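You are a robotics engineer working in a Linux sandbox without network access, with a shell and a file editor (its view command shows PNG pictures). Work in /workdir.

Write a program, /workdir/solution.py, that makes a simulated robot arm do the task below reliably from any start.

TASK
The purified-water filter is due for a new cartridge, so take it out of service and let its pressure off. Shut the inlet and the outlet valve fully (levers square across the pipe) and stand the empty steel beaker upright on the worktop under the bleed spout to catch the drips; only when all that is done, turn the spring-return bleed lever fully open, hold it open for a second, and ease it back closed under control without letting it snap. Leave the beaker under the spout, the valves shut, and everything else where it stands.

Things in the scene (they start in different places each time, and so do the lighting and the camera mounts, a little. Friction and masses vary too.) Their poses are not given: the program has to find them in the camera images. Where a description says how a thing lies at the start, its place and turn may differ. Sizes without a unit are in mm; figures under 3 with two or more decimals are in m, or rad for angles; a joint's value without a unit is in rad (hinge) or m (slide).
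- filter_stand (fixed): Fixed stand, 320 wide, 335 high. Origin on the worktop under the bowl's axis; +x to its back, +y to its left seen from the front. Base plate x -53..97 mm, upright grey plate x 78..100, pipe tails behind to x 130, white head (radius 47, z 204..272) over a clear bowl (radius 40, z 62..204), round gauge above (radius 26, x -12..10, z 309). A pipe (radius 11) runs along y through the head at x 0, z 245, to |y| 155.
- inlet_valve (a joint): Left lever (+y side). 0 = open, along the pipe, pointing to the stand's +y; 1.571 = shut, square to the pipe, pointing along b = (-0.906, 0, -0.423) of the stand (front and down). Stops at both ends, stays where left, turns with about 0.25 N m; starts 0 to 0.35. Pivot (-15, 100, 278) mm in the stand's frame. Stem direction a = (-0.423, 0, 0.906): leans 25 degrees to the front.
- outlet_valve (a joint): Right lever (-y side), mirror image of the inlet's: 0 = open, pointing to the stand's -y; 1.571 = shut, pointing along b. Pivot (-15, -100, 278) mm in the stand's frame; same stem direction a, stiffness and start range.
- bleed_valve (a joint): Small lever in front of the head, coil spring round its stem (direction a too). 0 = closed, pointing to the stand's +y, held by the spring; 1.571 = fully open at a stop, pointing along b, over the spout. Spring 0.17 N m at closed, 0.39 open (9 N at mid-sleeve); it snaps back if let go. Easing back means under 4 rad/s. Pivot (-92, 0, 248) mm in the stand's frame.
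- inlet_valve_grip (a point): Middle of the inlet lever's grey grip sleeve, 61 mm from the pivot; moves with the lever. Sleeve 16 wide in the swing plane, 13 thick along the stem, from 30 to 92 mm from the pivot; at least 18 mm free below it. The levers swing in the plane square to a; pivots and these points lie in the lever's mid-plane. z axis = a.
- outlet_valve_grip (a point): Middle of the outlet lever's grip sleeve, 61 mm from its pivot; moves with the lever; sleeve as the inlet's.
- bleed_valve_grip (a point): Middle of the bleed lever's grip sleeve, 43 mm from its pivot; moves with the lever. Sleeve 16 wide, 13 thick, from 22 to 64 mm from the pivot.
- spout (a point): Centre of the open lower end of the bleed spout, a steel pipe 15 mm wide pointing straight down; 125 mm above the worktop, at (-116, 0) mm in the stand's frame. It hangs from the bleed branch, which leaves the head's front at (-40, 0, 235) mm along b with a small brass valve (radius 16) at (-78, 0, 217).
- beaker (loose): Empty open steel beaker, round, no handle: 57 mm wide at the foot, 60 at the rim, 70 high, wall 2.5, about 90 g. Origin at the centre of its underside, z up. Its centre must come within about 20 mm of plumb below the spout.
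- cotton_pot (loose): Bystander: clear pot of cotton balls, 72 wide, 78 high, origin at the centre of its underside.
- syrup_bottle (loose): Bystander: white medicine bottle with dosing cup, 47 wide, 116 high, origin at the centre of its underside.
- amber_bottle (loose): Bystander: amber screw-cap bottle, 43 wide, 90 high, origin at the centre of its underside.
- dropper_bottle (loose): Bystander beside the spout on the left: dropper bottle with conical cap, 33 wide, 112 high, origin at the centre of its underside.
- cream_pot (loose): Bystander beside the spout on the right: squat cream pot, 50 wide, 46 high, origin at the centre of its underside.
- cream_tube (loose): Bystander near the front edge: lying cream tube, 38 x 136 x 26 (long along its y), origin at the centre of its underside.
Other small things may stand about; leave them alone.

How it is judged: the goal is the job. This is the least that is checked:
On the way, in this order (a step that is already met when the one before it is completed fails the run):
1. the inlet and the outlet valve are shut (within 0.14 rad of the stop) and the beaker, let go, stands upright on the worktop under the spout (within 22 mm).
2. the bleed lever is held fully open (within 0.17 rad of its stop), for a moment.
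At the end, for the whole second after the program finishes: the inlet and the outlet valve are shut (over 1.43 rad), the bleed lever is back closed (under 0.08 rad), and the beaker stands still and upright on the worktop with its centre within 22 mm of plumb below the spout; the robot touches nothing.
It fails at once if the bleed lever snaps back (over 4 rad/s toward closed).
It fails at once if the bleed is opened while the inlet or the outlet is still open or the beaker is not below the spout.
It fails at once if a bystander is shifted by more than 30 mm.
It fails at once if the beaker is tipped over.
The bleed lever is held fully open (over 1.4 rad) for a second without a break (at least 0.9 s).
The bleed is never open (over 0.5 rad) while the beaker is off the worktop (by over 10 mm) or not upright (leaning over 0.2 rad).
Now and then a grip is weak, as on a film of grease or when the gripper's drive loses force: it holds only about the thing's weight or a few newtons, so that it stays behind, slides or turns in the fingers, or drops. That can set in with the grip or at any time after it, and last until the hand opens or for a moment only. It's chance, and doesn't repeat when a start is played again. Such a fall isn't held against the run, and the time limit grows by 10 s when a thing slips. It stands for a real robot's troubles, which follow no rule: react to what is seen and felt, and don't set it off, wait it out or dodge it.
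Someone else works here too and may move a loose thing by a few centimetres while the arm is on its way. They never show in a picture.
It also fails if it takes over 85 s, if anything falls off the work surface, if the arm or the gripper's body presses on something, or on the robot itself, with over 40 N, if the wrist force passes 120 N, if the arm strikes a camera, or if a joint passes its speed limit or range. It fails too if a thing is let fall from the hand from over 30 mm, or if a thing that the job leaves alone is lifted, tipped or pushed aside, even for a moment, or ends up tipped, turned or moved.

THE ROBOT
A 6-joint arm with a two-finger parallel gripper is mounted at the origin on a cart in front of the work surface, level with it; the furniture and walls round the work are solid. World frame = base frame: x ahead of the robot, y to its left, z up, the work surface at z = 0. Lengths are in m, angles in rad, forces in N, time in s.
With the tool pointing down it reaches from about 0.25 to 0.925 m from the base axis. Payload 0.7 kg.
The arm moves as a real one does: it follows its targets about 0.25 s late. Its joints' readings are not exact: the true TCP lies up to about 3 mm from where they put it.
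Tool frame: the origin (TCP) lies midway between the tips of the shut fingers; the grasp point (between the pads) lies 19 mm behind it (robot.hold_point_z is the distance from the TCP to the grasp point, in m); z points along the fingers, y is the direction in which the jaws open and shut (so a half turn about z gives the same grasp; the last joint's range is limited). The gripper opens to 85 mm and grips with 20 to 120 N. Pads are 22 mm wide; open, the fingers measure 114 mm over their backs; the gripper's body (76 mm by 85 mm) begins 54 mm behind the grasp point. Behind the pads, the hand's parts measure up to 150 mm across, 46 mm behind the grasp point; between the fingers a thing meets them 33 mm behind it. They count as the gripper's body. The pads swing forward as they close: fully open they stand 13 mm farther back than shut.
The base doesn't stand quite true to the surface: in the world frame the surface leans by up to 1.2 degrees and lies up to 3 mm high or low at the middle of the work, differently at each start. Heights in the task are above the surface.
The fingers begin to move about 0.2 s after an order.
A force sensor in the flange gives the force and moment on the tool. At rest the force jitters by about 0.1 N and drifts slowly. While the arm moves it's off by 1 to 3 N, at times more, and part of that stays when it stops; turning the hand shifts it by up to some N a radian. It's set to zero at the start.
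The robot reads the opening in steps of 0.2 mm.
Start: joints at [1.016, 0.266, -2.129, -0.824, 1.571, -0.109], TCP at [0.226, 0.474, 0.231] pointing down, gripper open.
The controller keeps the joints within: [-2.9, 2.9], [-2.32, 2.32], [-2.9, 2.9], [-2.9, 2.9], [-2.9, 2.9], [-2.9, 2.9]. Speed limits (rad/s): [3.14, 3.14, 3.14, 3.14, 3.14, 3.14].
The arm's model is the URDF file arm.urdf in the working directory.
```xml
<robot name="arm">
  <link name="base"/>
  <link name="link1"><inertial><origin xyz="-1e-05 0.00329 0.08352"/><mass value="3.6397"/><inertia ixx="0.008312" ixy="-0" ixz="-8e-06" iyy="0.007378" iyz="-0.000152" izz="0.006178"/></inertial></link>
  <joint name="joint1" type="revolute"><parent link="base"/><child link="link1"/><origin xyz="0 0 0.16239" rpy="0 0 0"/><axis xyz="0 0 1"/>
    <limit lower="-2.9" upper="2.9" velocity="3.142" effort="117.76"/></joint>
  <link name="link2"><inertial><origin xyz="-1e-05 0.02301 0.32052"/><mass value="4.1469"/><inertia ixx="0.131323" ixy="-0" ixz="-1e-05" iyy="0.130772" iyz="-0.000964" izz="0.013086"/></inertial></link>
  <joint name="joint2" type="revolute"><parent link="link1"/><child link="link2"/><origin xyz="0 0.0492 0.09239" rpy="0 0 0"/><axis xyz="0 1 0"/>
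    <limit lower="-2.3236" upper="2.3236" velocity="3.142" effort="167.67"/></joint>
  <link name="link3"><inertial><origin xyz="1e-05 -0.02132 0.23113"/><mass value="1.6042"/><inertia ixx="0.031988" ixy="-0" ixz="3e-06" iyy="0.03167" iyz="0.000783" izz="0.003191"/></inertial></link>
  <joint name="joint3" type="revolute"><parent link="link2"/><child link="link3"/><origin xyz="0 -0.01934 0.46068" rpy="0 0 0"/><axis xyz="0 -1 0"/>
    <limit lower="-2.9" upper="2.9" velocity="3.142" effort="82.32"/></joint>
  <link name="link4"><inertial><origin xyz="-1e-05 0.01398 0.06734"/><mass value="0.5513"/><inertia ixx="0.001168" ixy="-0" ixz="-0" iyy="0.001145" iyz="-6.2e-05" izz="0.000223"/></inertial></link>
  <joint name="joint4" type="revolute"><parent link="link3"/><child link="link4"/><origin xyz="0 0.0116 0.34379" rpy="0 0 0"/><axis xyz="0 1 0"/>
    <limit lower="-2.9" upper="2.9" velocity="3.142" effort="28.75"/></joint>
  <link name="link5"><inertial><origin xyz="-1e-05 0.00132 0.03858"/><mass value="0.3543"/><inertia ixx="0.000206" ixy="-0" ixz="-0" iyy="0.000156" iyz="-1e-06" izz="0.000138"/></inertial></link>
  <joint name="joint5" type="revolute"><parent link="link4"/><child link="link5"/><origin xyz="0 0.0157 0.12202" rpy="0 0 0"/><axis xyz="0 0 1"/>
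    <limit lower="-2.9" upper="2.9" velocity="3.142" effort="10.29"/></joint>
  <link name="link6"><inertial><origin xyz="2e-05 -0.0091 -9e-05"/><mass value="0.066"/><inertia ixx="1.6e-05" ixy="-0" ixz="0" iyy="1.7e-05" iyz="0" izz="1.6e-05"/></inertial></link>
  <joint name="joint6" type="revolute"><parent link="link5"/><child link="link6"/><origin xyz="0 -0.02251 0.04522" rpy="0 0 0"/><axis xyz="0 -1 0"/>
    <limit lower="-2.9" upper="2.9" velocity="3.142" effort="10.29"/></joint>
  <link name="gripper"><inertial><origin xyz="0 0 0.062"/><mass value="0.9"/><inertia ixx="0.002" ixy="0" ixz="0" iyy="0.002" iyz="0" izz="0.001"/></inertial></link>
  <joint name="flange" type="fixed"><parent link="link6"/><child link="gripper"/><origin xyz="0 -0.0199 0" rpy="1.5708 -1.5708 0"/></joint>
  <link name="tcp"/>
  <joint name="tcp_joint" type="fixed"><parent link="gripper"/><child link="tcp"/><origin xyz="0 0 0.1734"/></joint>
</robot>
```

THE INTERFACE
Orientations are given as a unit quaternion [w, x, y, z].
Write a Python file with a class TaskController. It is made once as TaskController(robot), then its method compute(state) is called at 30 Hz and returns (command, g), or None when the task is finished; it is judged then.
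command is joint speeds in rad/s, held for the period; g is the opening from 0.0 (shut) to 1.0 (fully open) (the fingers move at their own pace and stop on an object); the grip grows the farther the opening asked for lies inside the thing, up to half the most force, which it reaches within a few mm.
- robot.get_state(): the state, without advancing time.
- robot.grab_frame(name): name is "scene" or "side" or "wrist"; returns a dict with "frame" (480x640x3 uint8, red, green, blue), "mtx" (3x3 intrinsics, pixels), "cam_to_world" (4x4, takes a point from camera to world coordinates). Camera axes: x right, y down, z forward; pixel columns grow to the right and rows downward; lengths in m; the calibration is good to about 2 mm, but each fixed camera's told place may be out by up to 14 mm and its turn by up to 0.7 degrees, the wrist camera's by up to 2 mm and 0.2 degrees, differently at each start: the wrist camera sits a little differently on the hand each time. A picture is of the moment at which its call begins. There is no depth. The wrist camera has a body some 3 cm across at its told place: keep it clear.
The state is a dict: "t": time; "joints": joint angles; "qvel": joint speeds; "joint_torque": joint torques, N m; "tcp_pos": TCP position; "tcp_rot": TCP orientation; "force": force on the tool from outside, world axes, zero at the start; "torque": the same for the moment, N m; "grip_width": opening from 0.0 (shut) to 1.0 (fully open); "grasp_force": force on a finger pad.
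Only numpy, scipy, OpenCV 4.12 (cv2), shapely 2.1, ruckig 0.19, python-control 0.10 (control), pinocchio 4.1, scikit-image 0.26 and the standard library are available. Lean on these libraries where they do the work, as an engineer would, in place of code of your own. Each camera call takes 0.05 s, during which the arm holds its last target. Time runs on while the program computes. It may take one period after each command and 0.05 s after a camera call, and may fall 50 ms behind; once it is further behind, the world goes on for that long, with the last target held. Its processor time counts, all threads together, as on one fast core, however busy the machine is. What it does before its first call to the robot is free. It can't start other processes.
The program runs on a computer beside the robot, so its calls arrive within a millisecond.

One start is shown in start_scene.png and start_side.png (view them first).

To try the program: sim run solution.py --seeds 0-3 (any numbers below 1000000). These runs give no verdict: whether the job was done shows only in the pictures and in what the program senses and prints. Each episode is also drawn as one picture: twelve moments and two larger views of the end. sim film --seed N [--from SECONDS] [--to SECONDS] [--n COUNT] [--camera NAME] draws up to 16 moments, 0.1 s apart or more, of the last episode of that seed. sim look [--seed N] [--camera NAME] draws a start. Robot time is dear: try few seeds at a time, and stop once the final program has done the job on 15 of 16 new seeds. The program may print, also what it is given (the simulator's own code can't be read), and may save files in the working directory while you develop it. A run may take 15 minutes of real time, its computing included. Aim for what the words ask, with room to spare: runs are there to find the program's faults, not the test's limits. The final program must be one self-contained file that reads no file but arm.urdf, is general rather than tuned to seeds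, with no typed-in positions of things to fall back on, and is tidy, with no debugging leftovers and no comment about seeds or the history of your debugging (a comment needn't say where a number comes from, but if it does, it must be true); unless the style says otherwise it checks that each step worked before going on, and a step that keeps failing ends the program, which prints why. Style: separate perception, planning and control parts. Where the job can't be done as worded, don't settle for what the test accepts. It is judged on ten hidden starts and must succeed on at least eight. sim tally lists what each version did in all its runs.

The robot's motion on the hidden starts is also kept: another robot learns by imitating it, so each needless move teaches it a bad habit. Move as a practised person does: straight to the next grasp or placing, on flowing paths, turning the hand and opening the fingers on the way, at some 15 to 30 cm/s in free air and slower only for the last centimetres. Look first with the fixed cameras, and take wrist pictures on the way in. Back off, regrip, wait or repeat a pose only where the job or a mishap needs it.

View /workdir/start_scene.png

View /workdir/start_side.png

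```bash
cd /workdir; ls -la; sim --help; cat arm.urdf | head -50; nproc; which python python3; python3 -V
```

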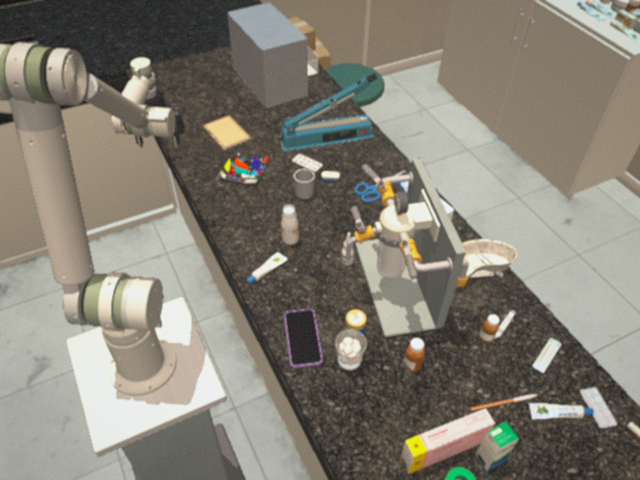

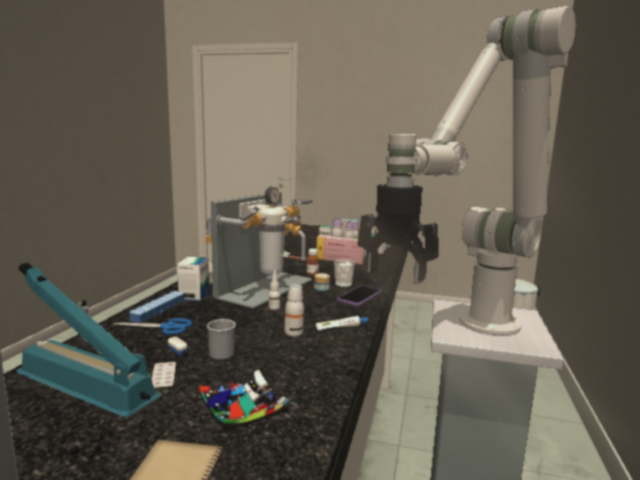

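```text
total 868
drwxr-xr-x  3 agent agent   4096 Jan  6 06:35 .
drwxr-xr-x 23 root  root    4096 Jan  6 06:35 ..
-rw-r--r--  1 agent agent   3029 Jan  1  1970 arm.urdf
drwxr-xr-x  2 agent agent   4096 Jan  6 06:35 pics
-rw-r--r--  1 agent agent 528437 Jan  1  1970 start_scene.png
-rw-r--r--  1 agent agent 339187 Jan  1  1970 start_side.png
usage: sim [-h] {run,look,film,tally} ...

positional arguments:
  {run,look,film,tally}

options:
  -h, --help            show this help message and exit
<robot name="arm">
  <link name="base"/>
  <link name="link1"><inertial><origin xyz="-1e-05 0.00329 0.08352"/><mass value="3.6397"/><inertia ixx="0.008312" ixy="-0" ixz="-8e-06" iyy="0.007378" iyz="-0.000152" izz="0.006178"/></inertial></link>
  <joint name="joint1" type="revolute"><parent link="base"/><child link="link1"/><origin xyz="0 0 0.16239" rpy="0 0 0"/><axis xyz="0 0 1"/>
    <limit lower="-2.9" upper="2.9" velocity="3.142" effort="117.76"/></joint>
  <link name="link2"><inertial><origin xyz="-1e-05 0.02301 0.32052"/><mass value="4.1469"/><inertia ixx="0.131323" ixy="-0" ixz="-1e-05" iyy="0.130772" iyz="-0.000964" izz="0.013086"/></inertial></link>
  <joint name="joint2" type="revolute"><parent link="link1"/><child link="link2"/><origin xyz="0 0.0492 0.09239" rpy="0 0 0"/><axis xyz="0 1 0"/>
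    <limit lower="-2.3236" upper="2.3236" velocity="3.142" effort="167.67"/></joint>
  <link name="link3"><inertial><origin xyz="1e-05 -0.02132 0.23113"/><mass value="1.6042"/><inertia ixx="0.031988" ixy="-0" ixz="3e-06" iyy="0.03167" iyz="0.000783" izz="0.003191"/></inertial></link>
  <joint name="joint3" type="revolute"><parent link="link2"/><child link="link3"/><origin xyz="0 -0.01934 0.46068" rpy="0 0 0"/><axis xyz="0 -1 0"/>
    <limit lower="-2.9" upper="2.9" velocity="3.142" effort="82.32"/></joint>
  <link name="link4"><inertial><origin xyz="-1e-05 0.01398 0.06734"/><mass value="0.5513"/><inertia ixx="0.001168" ixy="-0" ixz="-0" iyy="0.001145" iyz="-6.2e-05" izz="0.000223"/></inertial></link>
  <joint name="joint4" type="revolute"><parent link="link3"/><child link="link4"/><origin xyz="0 0.0116 0.34379" rpy="0 0 0"/><axis xyz="0 1 0"/>
    <limit lower="-2.9" upper="2.9" velocity="3.142" effort="28.75"/></joint>
  <link name="link5"><inertial><origin xyz="-1e-05 0.00132 0.03858"/><mass value="0.3543"/><inertia ixx="0.000206" ixy="-0" ixz="-0" iyy="0.000156" iyz="-1e-06" izz="0.000138"/></inertial></link>
  <joint name="joint5" type="revolute"><parent link="link4"/><child link="link5"/><origin xyz="0 0.0157 0.12202" rpy="0 0 0"/><axis xyz="0 0 1"/>
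    <limit lower="-2.9" upper="2.9" velocity="3.142" effort="10.29"/></joint>
  <link name="link6"><inertial><origin xyz="2e-05 -0.0091 -9e-05"/><mass value="0.066"/><inertia ixx="1.6e-05" ixy="-0" ixz="0" iyy="1.7e-05" iyz="0" izz="1.6e-05"/></inertial></link>
  <joint name="joint6" type="revolute"><parent link="link5"/><child link="link6"/><origin xyz="0 -0.02251 0.04522" rpy="0 0 0"/><axis xyz="0 -1 0"/>
    <limit lower="-2.9" upper="2.9" velocity="3.142" effort="10.29"/></joint>
  <link name="gripper"><inertial><origin xyz="0 0 0.062"/><mass value="0.9"/><inertia ixx="0.002" ixy="0" ixz="0" iyy="0.002" iyz="0" izz="0.001"/></inertial></link>
  <joint name="flange" type="fixed"><parent link="link6"/><child link="gripper"/><origin xyz="0 -0.0199 0" rpy="1.5708 -1.5708 0"/></joint>
  <link name="tcp"/>
  <joint name="tcp_joint" type="fixed"><parent link="gripper"/><child link="tcp"/><origin xyz="0 0 0.1734"/></joint>
</robot>4
/bin/python
/bin/python3
Python 3.13.15
```

```bash
cd /workdir; for c in run look film tally; do sim $c --help; done; ls pics; sim tally; python3 -c "import cv2,scipy,pinocchio,ruckig,skimage;print('ok')"; pip list 2>/dev/null; which gcc
```

```text
usage: sim run [-h] [--seeds SEEDS] [--film] program

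positional arguments:
  program

options:
  -h, --help     show this help message and exit
  --seeds SEEDS
  --film
usage: sim look [-h] [--seed SEED] [--camera CAMERA]

options:
  -h, --help       show this help message and exit
  --seed SEED
  --camera CAMERA
usage: sim film [-h] [--seed SEED] [--from START] [--to STOP] [--n N]
                [--camera CAMERA]

options:
  -h, --help       show this help message and exit
  --seed SEED
  --from START
  --to STOP
  --n N
  --camera CAMERA
usage: sim tally [-h] [program]

positional arguments:
  program

options:
  -h, --help  show this help message and exit
no runs yet
ok
which: no gcc in (/usr/local/sbin:/usr/local/bin:/usr/sbin:/usr/bin:/sbin:/bin)
```

```bash
cd /workdir; for s in 0 1 2 3; do for c in scene side wrist; do sim look --seed $s --camera $c; done; done; ls pics
```

```text
picture: /workdir/pics/look_1.png
picture: /workdir/pics/look_2.png
picture: /workdir/pics/look_3.png
picture: /workdir/pics/look_4.png
picture: /workdir/pics/look_5.png
picture: /workdir/pics/look_6.png
picture: /workdir/pics/look_7.png
picture: /workdir/pics/look_8.png
picture: /workdir/pics/look_9.png
picture: /workdir/pics/look_10.png
picture: /workdir/pics/look_11.png
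picture: /workdir/pics/look_12.png
look_1.png
look_10.png
look_11.png
look_12.png
look_2.png
look_3.png
look_4.png
look_5.png
look_6.png
look_7.png
look_8.png
look_9.png
```

```bash
cd /workdir; mkdir -p dev; python3 -c "
import cv2,numpy as np
r=[np.hstack([cv2.imread(f'pics/look_{3*s+c+1}.png') for c in range(3)]) for s in range(4)]
cv2.imwrite('dev/m.png',np.vstack(r))"
```

View /workdir/dev/m.png

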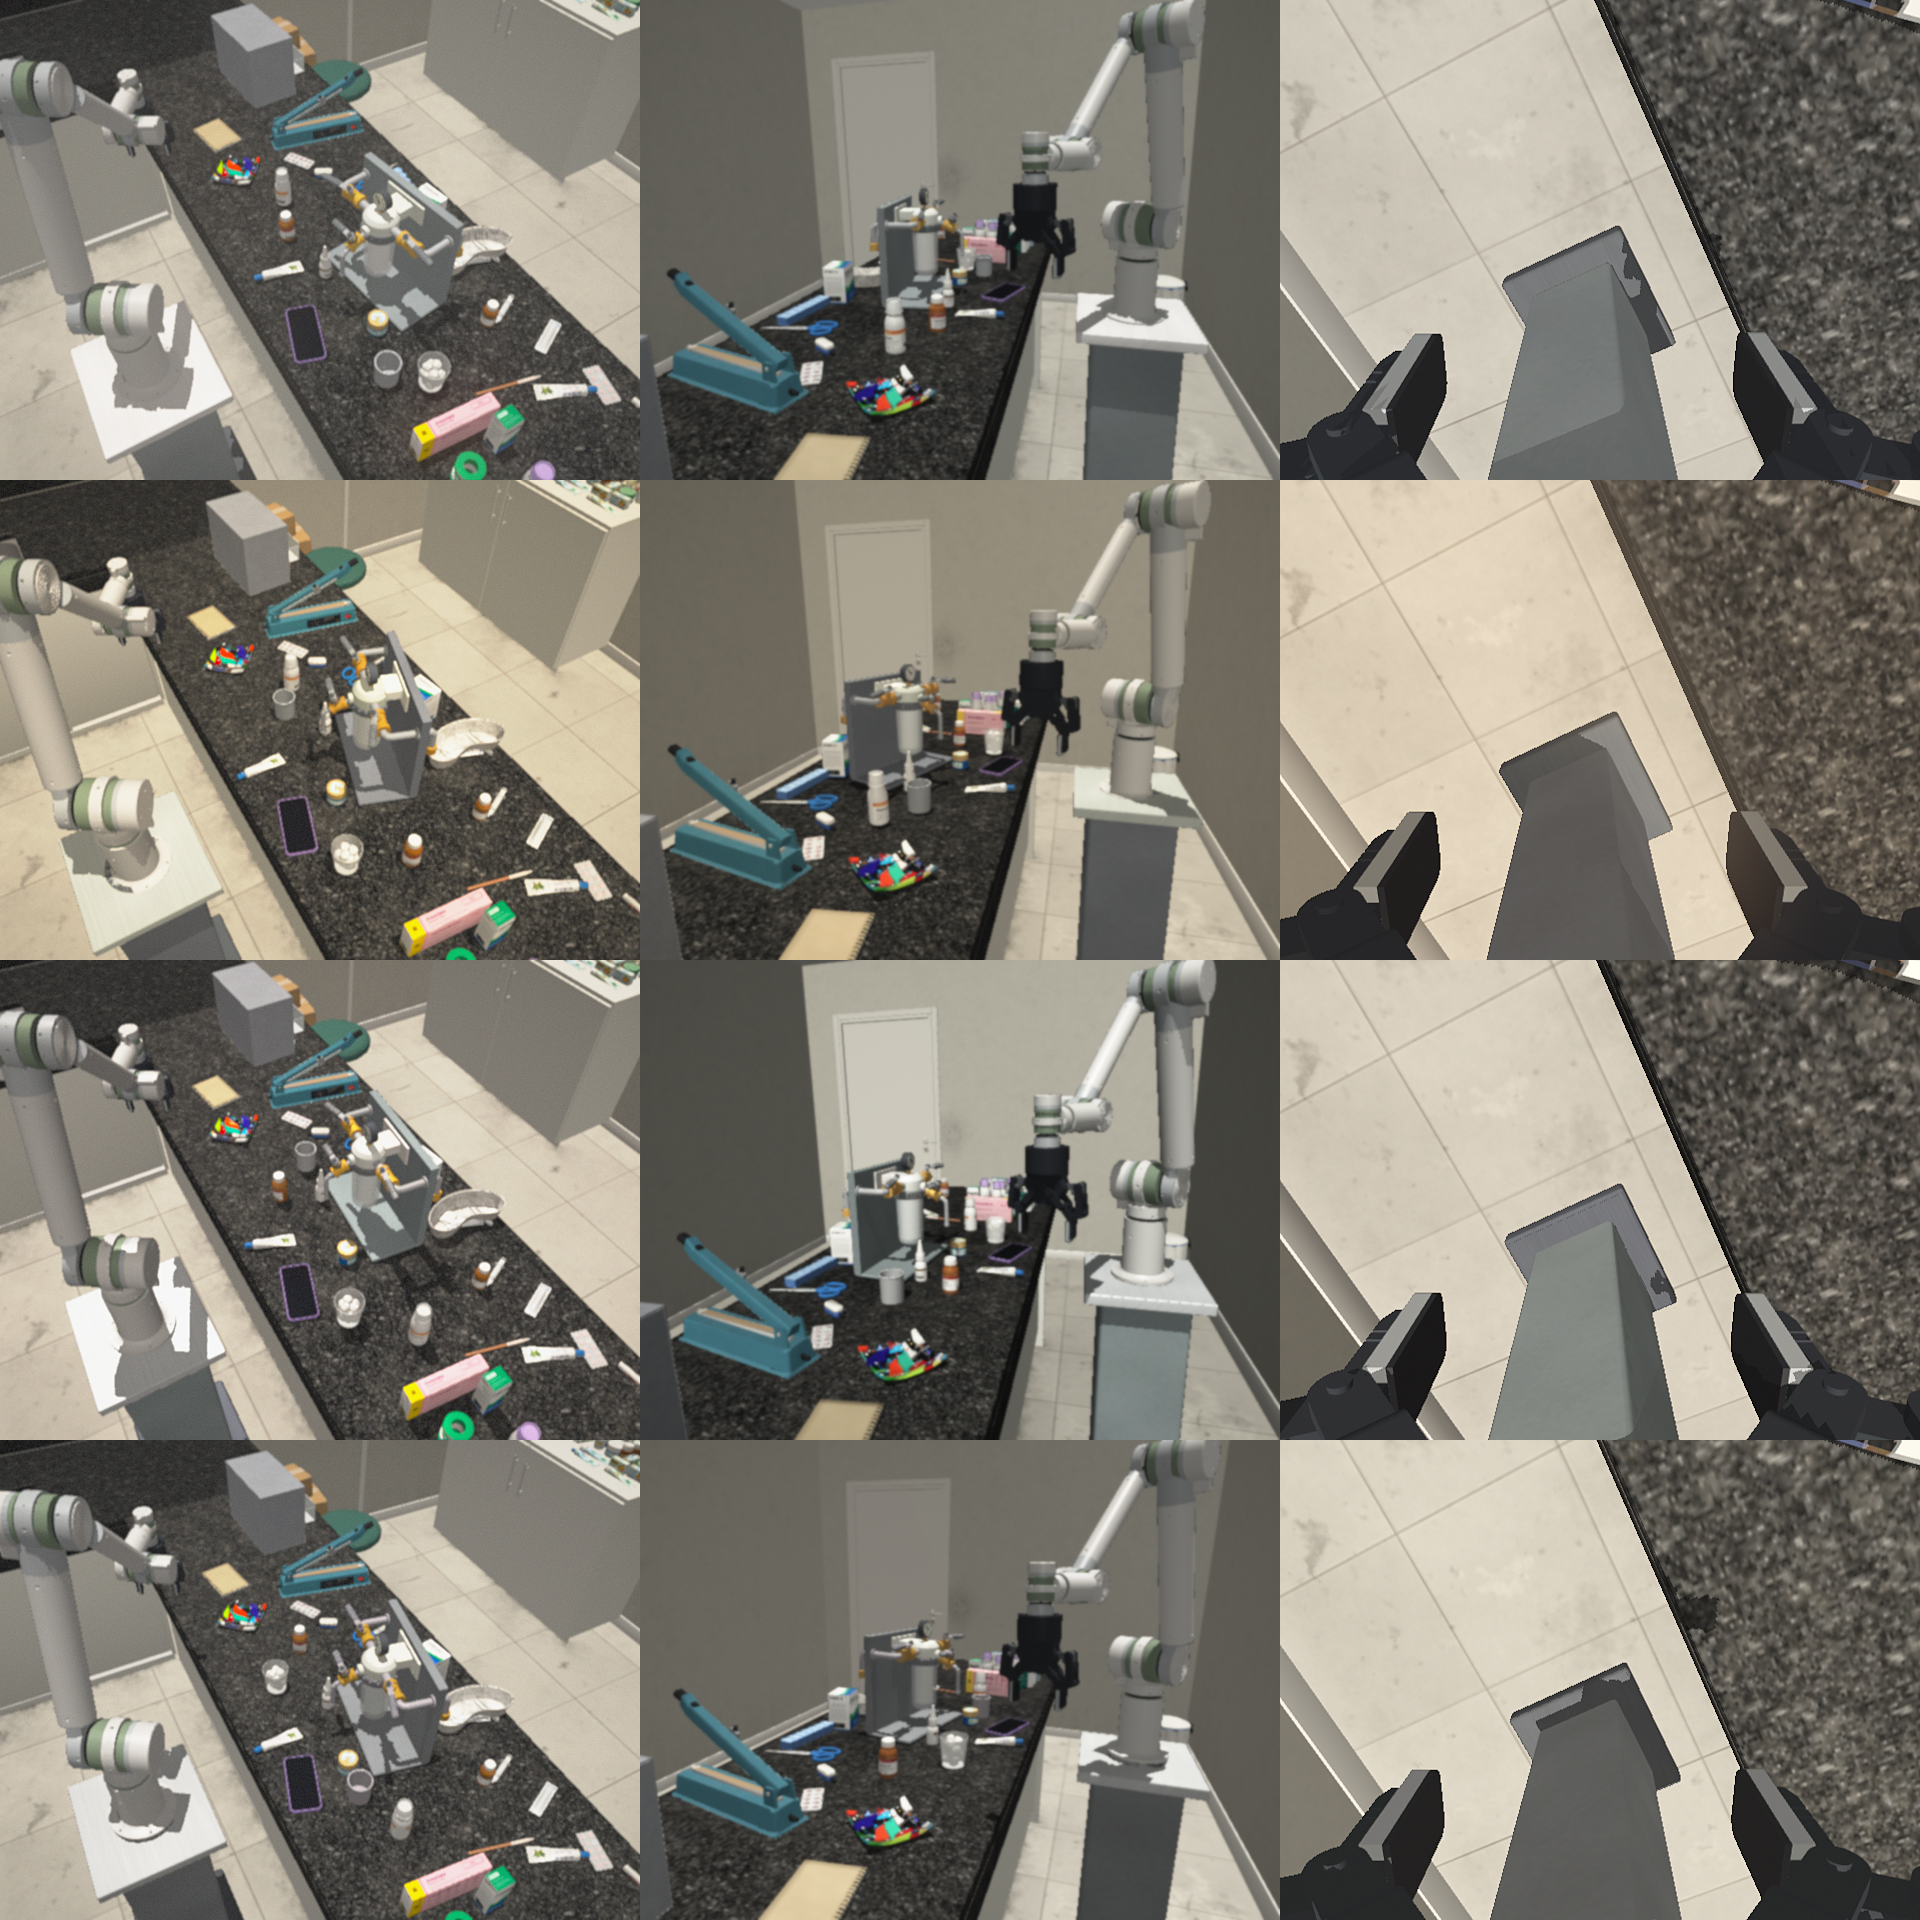

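```bash
cd /workdir; mkdir -p dev/d0; cat > dev/probe0.py <<'E'
import numpy as np, pickle, os, glob
class TaskController:
    def __init__(s, robot):
        s.r=robot
    def compute(s, st):
        d={c:s.r.grab_frame(c) for c in ('scene','side','wrist')}
        d['state']=st
        import hashlib
        n=len(glob.glob('dev/d0/*.pkl'))
        h=hashlib.md5(np.asarray(d['scene']['cam_to_world']).tobytes()).hexdigest()[:6]
        pickle.dump(d,open(f'dev/d0/{h}.pkl','wb'))
        print('H',h, s.r.hold_point_z, [a for a in dir(s.r) if a[0]!='_'])
        if n==0:
            np.set_printoptions(precision=4,suppress=True)
            print(st)
            for c in ('scene','side','wrist'): print(c,d[c]['mtx'],d[c]['cam_to_world'],d[c].keys())
        return None
E
time sim run dev/probe0.py --seeds 0-1
```

```text
seed 0: ran (1.45 s)
  peaks (forces smoothed over 0.04 s; joint_speed as a share of its limit): {'wrist_N': 0.03, 'joint_speed': 0.0}
  printed:
    H 4bbf09 0.0187 ['IKError', 'get_state', 'grab_frame', 'hold_point_z']
    {'t': 0.0, 'joints': array([ 1.0159,  0.2662, -2.129 , -0.8231,  1.5708, -0.1091]), 'qvel': array([ 0.0004, -0.0001, -0.0008, -0.0009, -0.0016, -0.0004]), 'joint_torque': array([ -0.0656, -16.8269,   9.0673,  -2.5083,  -0.0033,   0.0025]), 'tcp_pos': array([0.2262, 0.4734, 0.2308]), 'tcp_rot': array([ 0.0003,  0.8459,  0.5333, -0.0006]), 'force': array([0., 0., 0.]), 'torque': array([-0.    , -0.0007,  0.0004]), 'grasp_force': 0.0, 'grip_width': 1.0007728337236534}
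    scene [[580.7892   0.     323.397 ]
     [  0.     580.7892 246.0543]
     [  0.       0.       1.    ]] [[ 0.8632 -0.3914  0.3191  0.0311]
     [-0.5037 -0.624   0.5974 -0.8524]
     [-0.0347 -0.6764 -0.7357  1.2305]
     [ 0.      0.      0.      1.    ]] dict_keys(['frame', 'mtx', 'cam_to_world'])
    side [[453.4708   0.     317.3069]
     [  0.     453.4708 241.7402]
     [  0.       0.       1.    ]] [[-0.9648 -0.0481  0.2587  0.1523]
     [-0.2628  0.2209 -0.9392  1.2531]
     [-0.012  -0.9741 -0.2258  0.4675]
     [ 0.      0.      0.      1.    ]] dict_keys(['frame', 'mtx', 'cam_to_world'])
    wrist [[496.9969   0.     310.296 ]
     [  0.     496.9969 236.9372]
     [  0.       0.       1.    ]] [[ 0.902  -0.4108 -0.1328  0.2609]
     [-0.4317 -0.8586 -0.2763  0.5441]
     [-0.0005  0.3066 -0.9518  0.3732]
     [ 0.      0.      0.      1.    ]] dict_keys(['frame', 'mtx', 'cam_to_world'])
seed 1: ran (1.45 s)
  peaks (forces smoothed over 0.04 s; joint_speed as a share of its limit): {'wrist_N': 0.02, 'joint_speed': 0.0}
  printed:
    H 50033b 0.0187 ['IKError', 'get_state', 'grab_frame', 'hold_point_z']
2 run

real	0m8.973s
user	0m0.056s
sys	0m0.000s
```

```bash
cd /workdir; sim run dev/probe0.py --seeds 2-31 > dev/p0.log; python3 - <<'E'
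import re,os
t=open('dev/p0.log').read()
m=[(0,'4bbf09'),(1,'50033b')]+[(int(a),b) for a,b in re.findall(r'seed (\d+):.*?H (\w+)',t,re.S)]
for s,h in m: os.rename(f'dev/d0/{h}.pkl',f'dev/d0/s{s}.pkl')
import pickle,cv2,numpy as np
ims=[pickle.load(open(f'dev/d0/s{s}.pkl','rb'))['scene']['frame'][100:440,200:560,::-1] for s in range(30)]
cv2.imwrite('dev/m.png',np.vstack([np.hstack(ims[i*6:i*6+6]) for i in range(5)]))
E
```

View /workdir/dev/m.png

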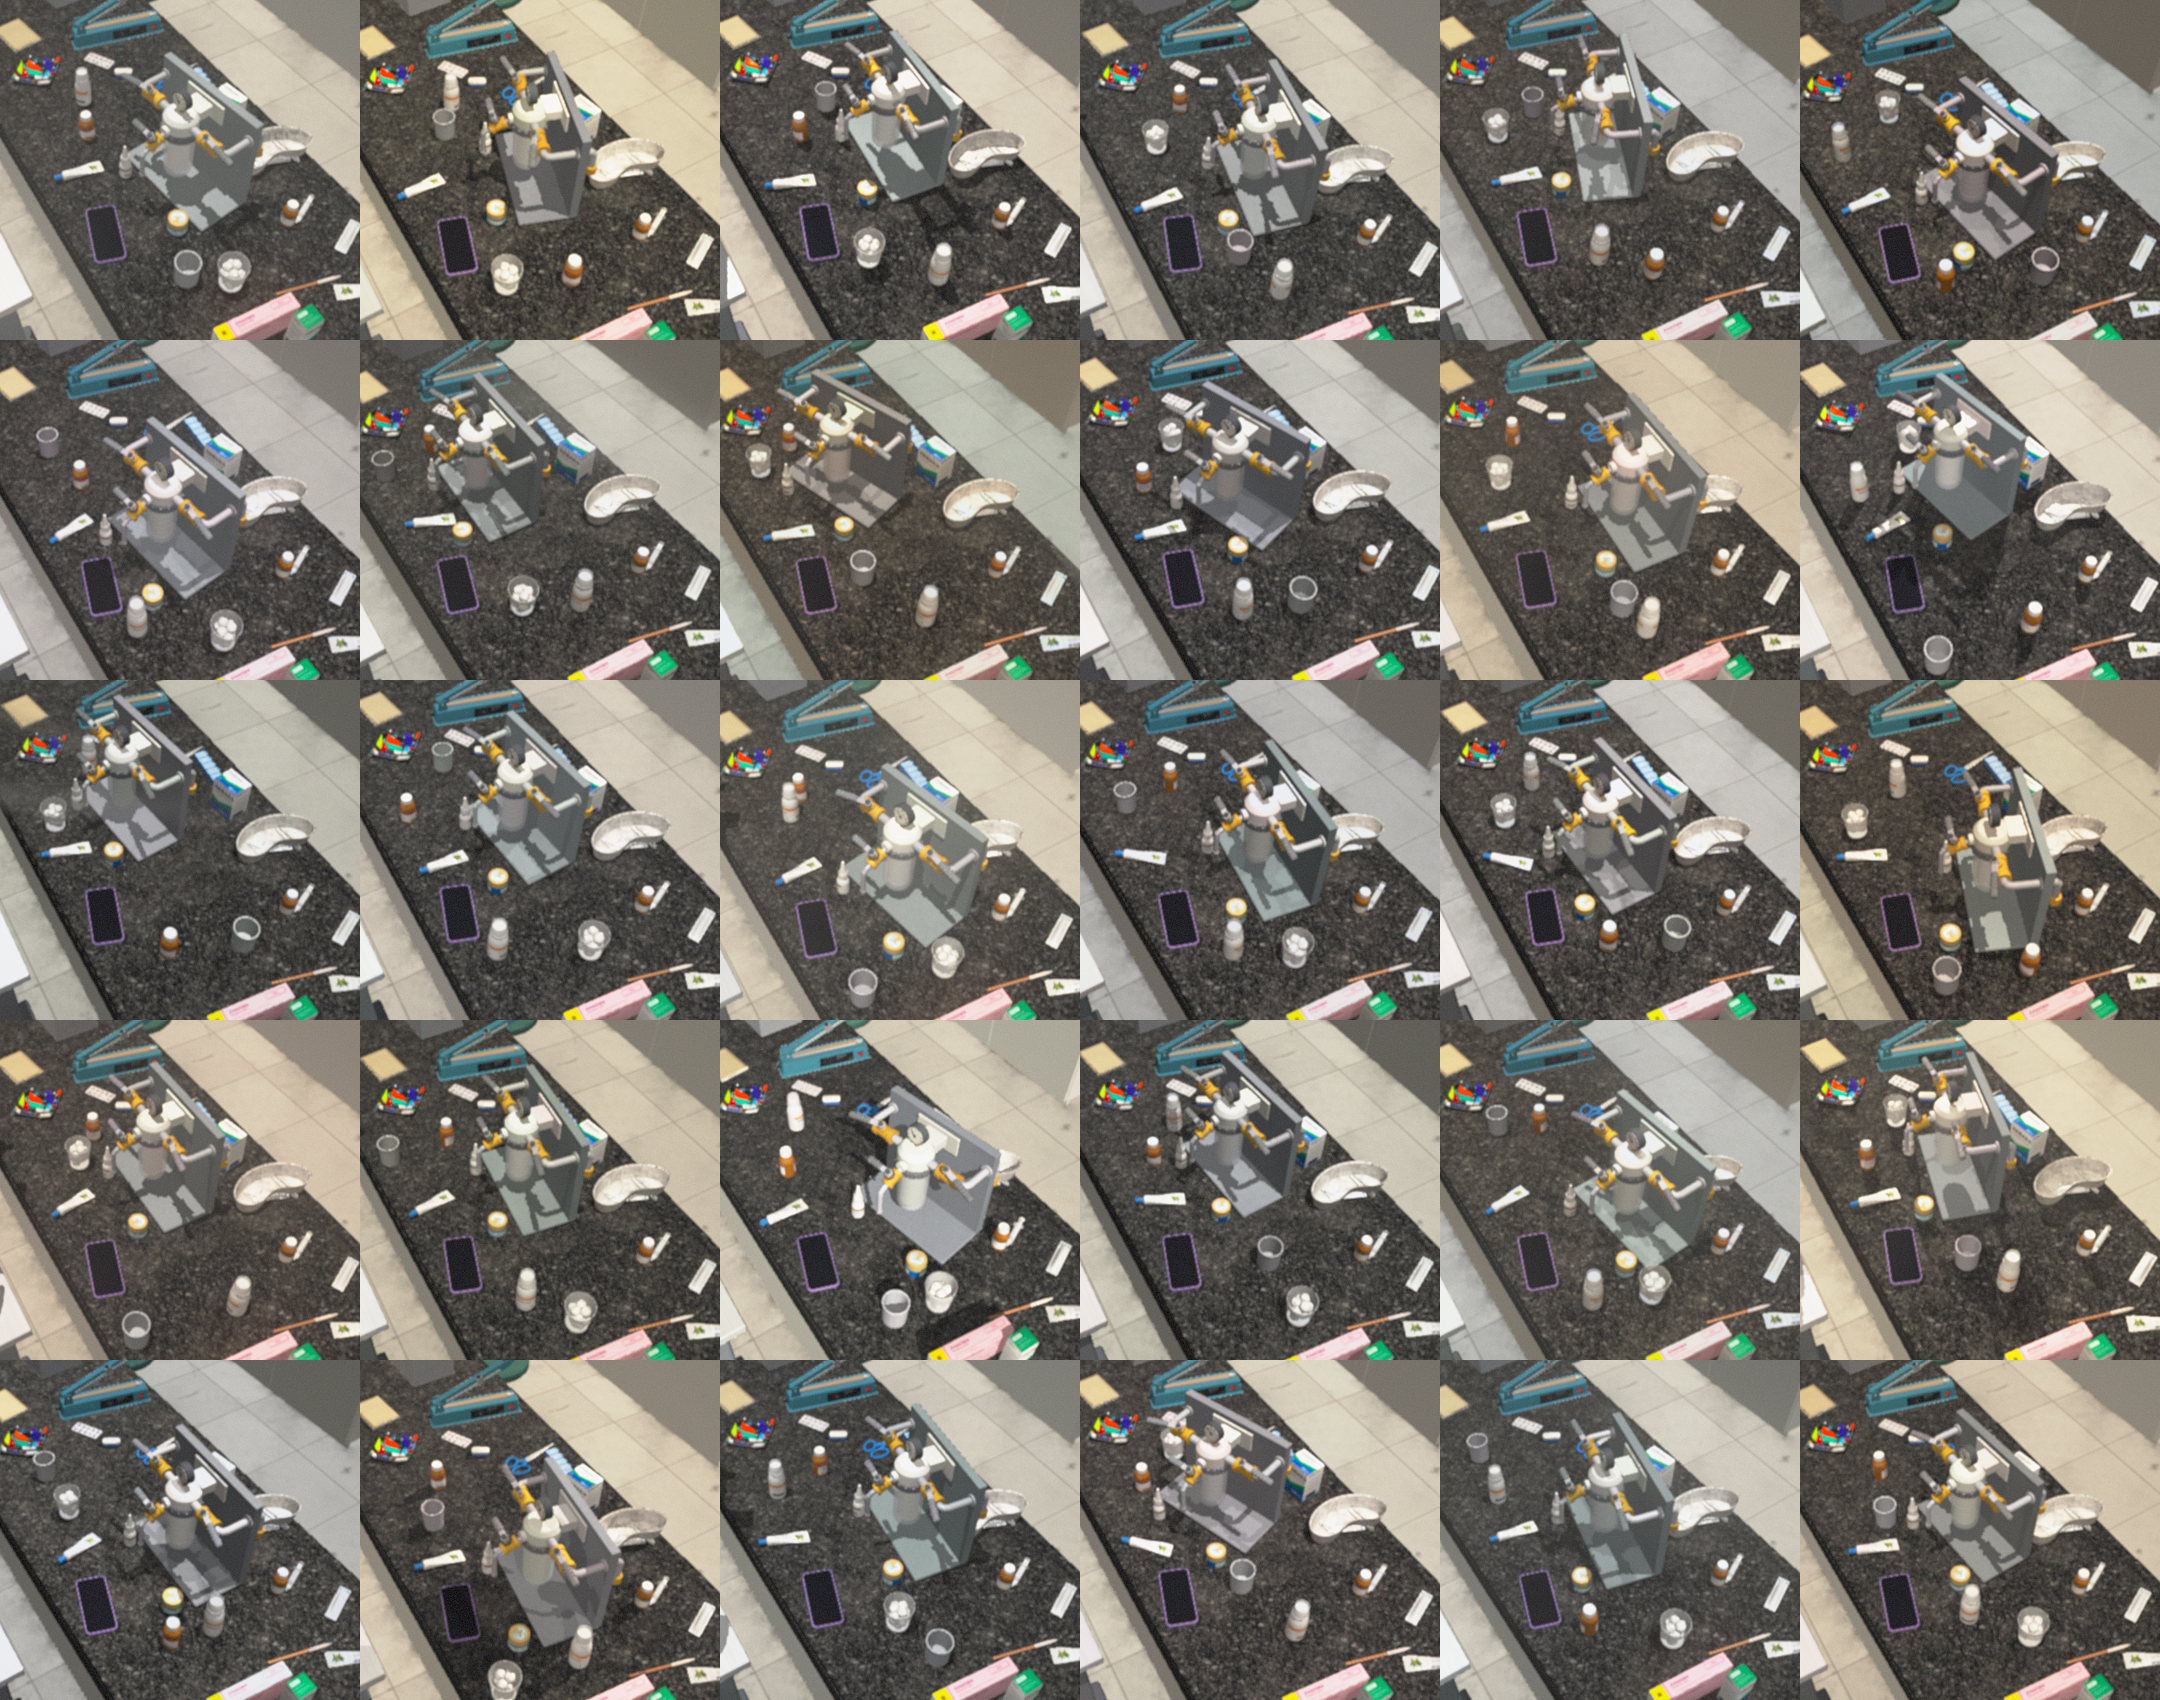

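```bash
cd /workdir; cat > dev/u.py <<'E'
import numpy as np, cv2, pickle
from scipy.spatial.transform import Rotation as Ro
np.set_printoptions(precision=4,suppress=True,linewidth=160)
def L(s): return pickle.load(open(f'/workdir/dev/d0/s{s}.pkl','rb'))
def proj(f,P):
    T=np.asarray(f['cam_to_world']);K=np.asarray(f['mtx']);c=(np.asarray(P)-T[:3,3])@T[:3,:3]
    return c[...,:2]/c[...,2:]*K[0,0]+K[:2,2]
def rect(f,z=0,x=(0.1,1.0),y=(-0.65,0.65),res=0.002):
    X,Y=np.meshgrid(np.arange(x[1],x[0],-res),np.arange(y[1],y[0],-res),indexing='ij')
    uv=proj(f,np.stack([X,Y,X*0+z],-1)).astype('f4')
    return cv2.remap(f['frame'],uv[...,0],uv[...,1],cv2.INTER_LINEAR)
E
cd dev; python3 - <<'E'
from u import *
o=[]
for s in (0,3,8,20):
    im=rect(L(s)['scene'],res=0.0015)[...,::-1].copy()
    for x in np.arange(.2,1,.1): cv2.line(im,(0,int((1-x)/.0015)),(900,int((1-x)/.0015)),(0,255,0) if abs(x-.5)<.01 else (0,90,0),1)
    for y in np.arange(-.6,.7,.1): cv2.line(im,(int((.65-y)/.0015),0),(int((.65-y)/.0015),900),(0,255,0) if abs(y)<.01 else (0,90,0),1)
    o.append(im)
cv2.imwrite('m.png',np.vstack([np.hstack(o[:2]),np.hstack(o[2:])]))
for s in range(4):
    d=L(s);st=d['state'];T=np.eye(4);T[:3,:3]=Ro.from_quat(st['tcp_rot'],scalar_first=True).as_matrix();T[:3,3]=st['tcp_pos']
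    print(np.linalg.inv(T)@d['wrist']['cam_to_world'],d['wrist']['mtx'].ravel())
d=L(20)
cv2.imwrite('m2.png',np.hstack([cv2.resize(d['scene']['frame'][120:420,280:540,::-1],None,fx=3.5,fy=3.5,interpolation=cv2.INTER_CUBIC),cv2.resize(d['side']['frame'][0:350,330:620,::-1],None,fx=3,fy=3,interpolation=cv2.INTER_CUBIC)]))
E
```

View /workdir/dev/m.png

View /workdir/dev/m2.png

```text
[[-0.0006 -0.9522 -0.3053  0.0786]
 [ 1.     -0.0005 -0.0005  0.0008]
 [ 0.0003 -0.3053  0.9522 -0.1425]
 [ 0.      0.      0.      1.    ]] [496.9969   0.     310.296    0.     496.9969 236.9372   0.       0.       1.    ]
[[-0.0006 -0.9523 -0.3053  0.0786]
 [ 1.     -0.0004 -0.0005  0.0008]
 [ 0.0003 -0.3053  0.9523 -0.1425]
 [ 0.      0.      0.      1.    ]] [496.9969   0.     310.296    0.     496.9969 236.9372   0.       0.       1.    ]
[[-0.0006 -0.9523 -0.3053  0.0786]
 [ 1.     -0.0004 -0.0005  0.0008]
 [ 0.0004 -0.3053  0.9523 -0.1425]
 [ 0.      0.      0.      1.    ]] [496.9969   0.     310.296    0.     496.9969 236.9372   0.       0.       1.    ]
[[-0.0006 -0.9523 -0.3053  0.0786]
 [ 1.     -0.0005 -0.0005  0.0008]
 [ 0.0003 -0.3053  0.9523 -0.1425]
 [ 0.      0.      0.      1.    ]] [496.9969   0.     310.296    0.     496.9969 236.9372   0.       0.       1.    ]
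```

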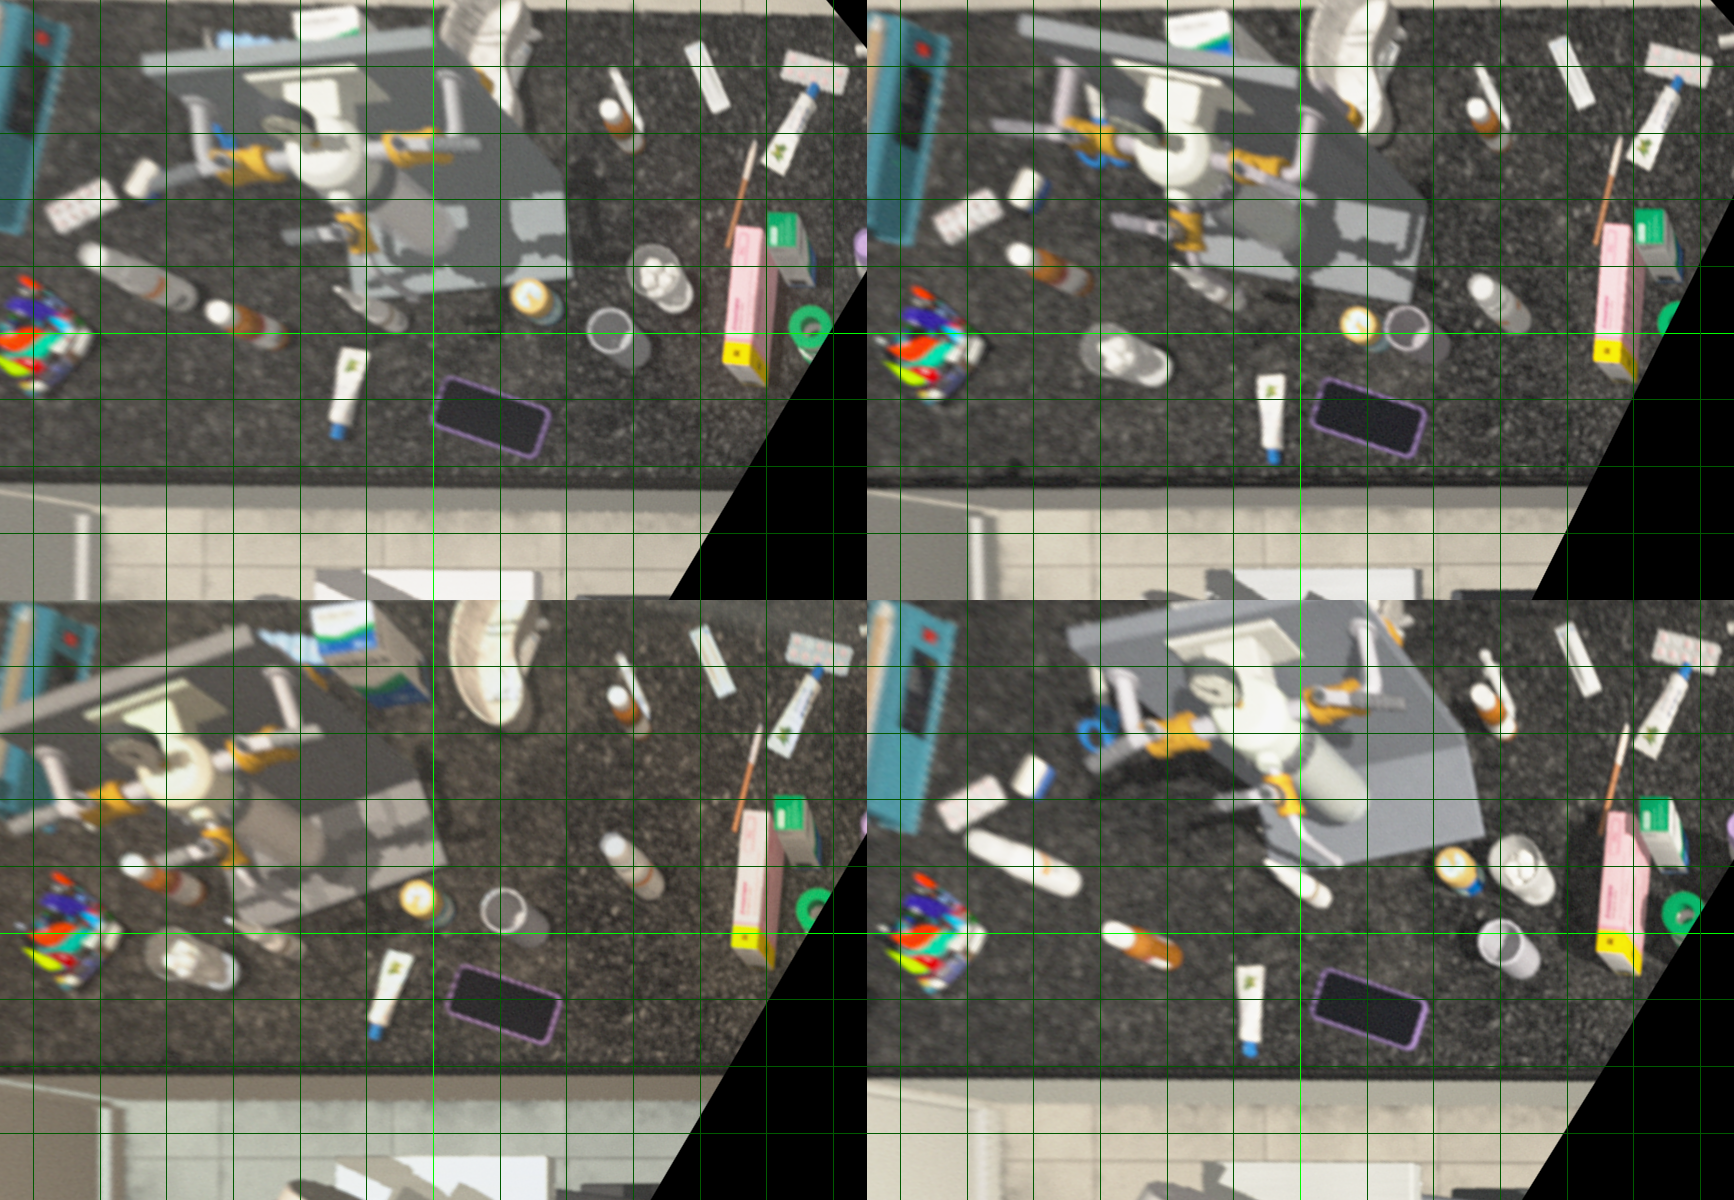

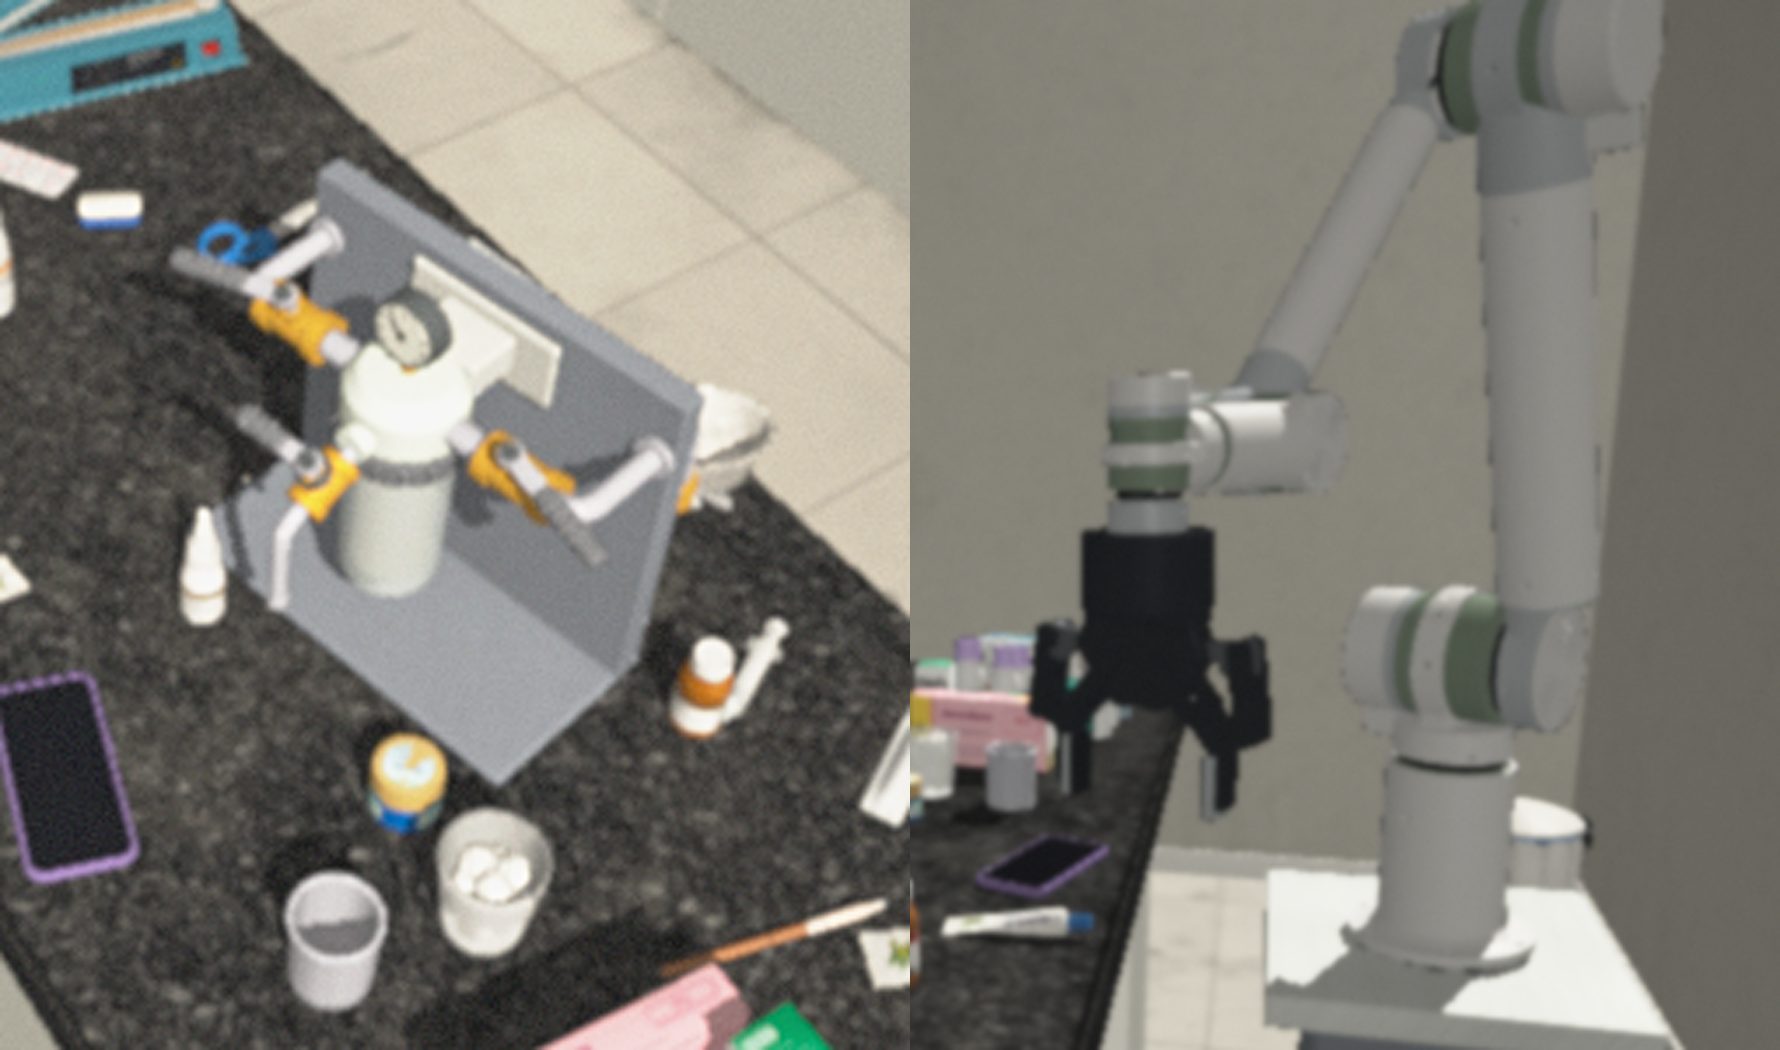

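```bash
cd /workdir; cat > dev/k.py <<'E'
import numpy as np, cv2
def Rz(a):
    c,s=np.cos(a),np.sin(a);return np.array([[c,-s,0],[s,c,0],[0,0,1.]])
def Ry(a):
    c,s=np.cos(a),np.sin(a);return np.array([[c,0,s],[0,1,0],[-s,0,c]])
def toolR(yaw,pitch,spin=0):
    return Rz(yaw)@Ry(pitch)@np.array([[0,0,1.],[0,-1,0],[1,0,0]])@Rz(spin)
def ik(p,R):
    z=R[:,2];w=p-0.21581*z;d=0.05716
    q1=np.arctan2(w[1],w[0])-np.arcsin(d/np.hypot(w[0],w[1]))
    Rl=Rz(-q1)@R;wl=Rz(-q1)@w;z=Rl[:,2]
    q5=np.arccos(-z[1]);th=np.arctan2(-z[2],z[0])
    l=np.array([np.sin(th),0,np.cos(th)])
    q6=np.arctan2(-l@Rl[:,1],l@Rl[:,0])
    j=wl-0.16724*l-[0,0,0.25478];D=np.hypot(j[0],j[2]);a,b=0.46068,0.34379
    q3=-np.arccos((D*D-a*a-b*b)/(2*a*b));q2=np.arctan2(j[0],j[2])-np.arccos((a*a+D*D-b*b)/(2*a*D))
    return np.array([q1,q2,q3,th-q2+q3,q5,q6])
def proj(f,P):
    T=np.asarray(f['cam_to_world']);K=np.asarray(f['mtx']);c=(np.asarray(P)-T[:3,3])@T[:3,:3]
    return c[...,:2]/c[...,2:]*K[0,0]+K[:2,2]
def brass(im):
    h=cv2.cvtColor(im,cv2.COLOR_RGB2HSV)
    return ((h[...,0]>=14)&(h[...,0]<=27)&(h[...,1]>120)&(h[...,2]>70)).astype('f4')
def coarse(d):
    B=np.array([[0,.1,.245],[0,-.1,.245],[-.078,0,.217]])
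    X,Y,A=np.meshgrid(np.arange(.45,.8,.006),np.arange(-.25,.3,.006),np.arange(-.6,.6,.04),indexing='ij')
    X,Y,A=X.ravel()[:,None],Y.ravel()[:,None],A.ravel()[:,None]
    P=np.stack([X+np.cos(A)*B[:,0]-np.sin(A)*B[:,1],Y+np.sin(A)*B[:,0]+np.cos(A)*B[:,1],X*0+B[:,2]],-1)
    sc=0
    for c,w in(('scene',1),('side',.3)):
        m=cv2.GaussianBlur(brass(d[c]['frame']),(0,0),5);uv=np.rint(proj(d[c],P)).astype(int)
        sc=sc+w*np.sqrt(m[uv[...,1].clip(0,479),uv[...,0].clip(0,639)]).sum(1)
    i=sc.argmax();return np.array([X[i,0],Y[i,0],A[i,0]]),sc[i]
E
cd dev; python3 - <<'E'
from u import *; from k import *
import pinocchio as pin
m=pin.buildModelFromUrdf('../arm.urdf');D=m.createData()
for a in [(0.3,.7,.4),(1,1.2,-1)]:
    R=toolR(*a);q=ik(np.array([.55,.1,.2]),R);pin.framesForwardKinematics(m,D,q);T=D.oMf[m.getFrameId('tcp')]
    print(q,T.translation,abs(T.rotation-R).max())
for s in range(32): print(s,*coarse(L(s)))
E
```

```text
[-0.0152  0.876  -2.4805 -2.6314  1.8101  0.193 ] [0.55 0.1  0.2 ] 4.9539889056537945e-06
[-0.0453  0.4169 -2.257  -1.2957  1.8896 -2.0142] [0.55 0.1  0.2 ] 4.142724965294775e-06
0 [ 0.612 -0.052  0.08 ] 2.290831
1 [ 0.648  0.002 -0.32 ] 2.9392629
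2 [ 0.654  0.056 -0.08 ] 2.6888294
3 [ 0.618 -0.022 -0.16 ] 2.6851895
4 [ 0.636  0.068 -0.36 ] 2.8333838
5 [ 0.6   -0.088  0.12 ] 2.5418463
6 [ 0.576 -0.064  0.2  ] 2.3261545
7 [0.57  0.128 0.   ] 2.5793364
8 [0.588 0.134 0.32 ] 2.4786334
9 [0.588 0.05  0.28 ] 2.4178333
10 [ 0.672 -0.04  -0.12 ] 2.558484
11 [0.588 0.086 0.16 ] 2.2161891
12 [0.576 0.164 0.16 ] 2.5443003
13 [0.612 0.044 0.04 ] 2.470954
14 [ 0.594 -0.1    0.12 ] 2.4245198
15 [ 0.63  -0.076 -0.12 ] 2.6135879
16 [ 0.588 -0.004  0.08 ] 2.5904632
17 [ 0.606 -0.136 -0.36 ] 2.958962
18 [0.63  0.074 0.   ] 2.48601
19 [ 0.612  0.056 -0.08 ] 2.7017848
20 [ 0.654 -0.106  0.2  ] 2.461342
21 [0.636 0.128 0.08 ] 2.2915373
22 [ 0.624 -0.106  0.12 ] 2.3028421
23 [ 0.618  0.104 -0.2  ] 2.7864432
24 [ 0.63  -0.082  0.   ] 2.5515487
25 [ 0.576 -0.154 -0.08 ] 2.6932743
26 [ 0.666 -0.016 -0.08 ] 2.6778173
27 [0.582 0.092 0.32 ] 2.5112731
28 [ 0.612 -0.016 -0.2  ] 2.6343286
29 [ 0.642 -0.01   0.04 ] 2.3304958
30 [ 0.612 -0.034  0.   ] 2.5429838
31 [ 0.636 -0.106  0.08 ] 2.4838643
```

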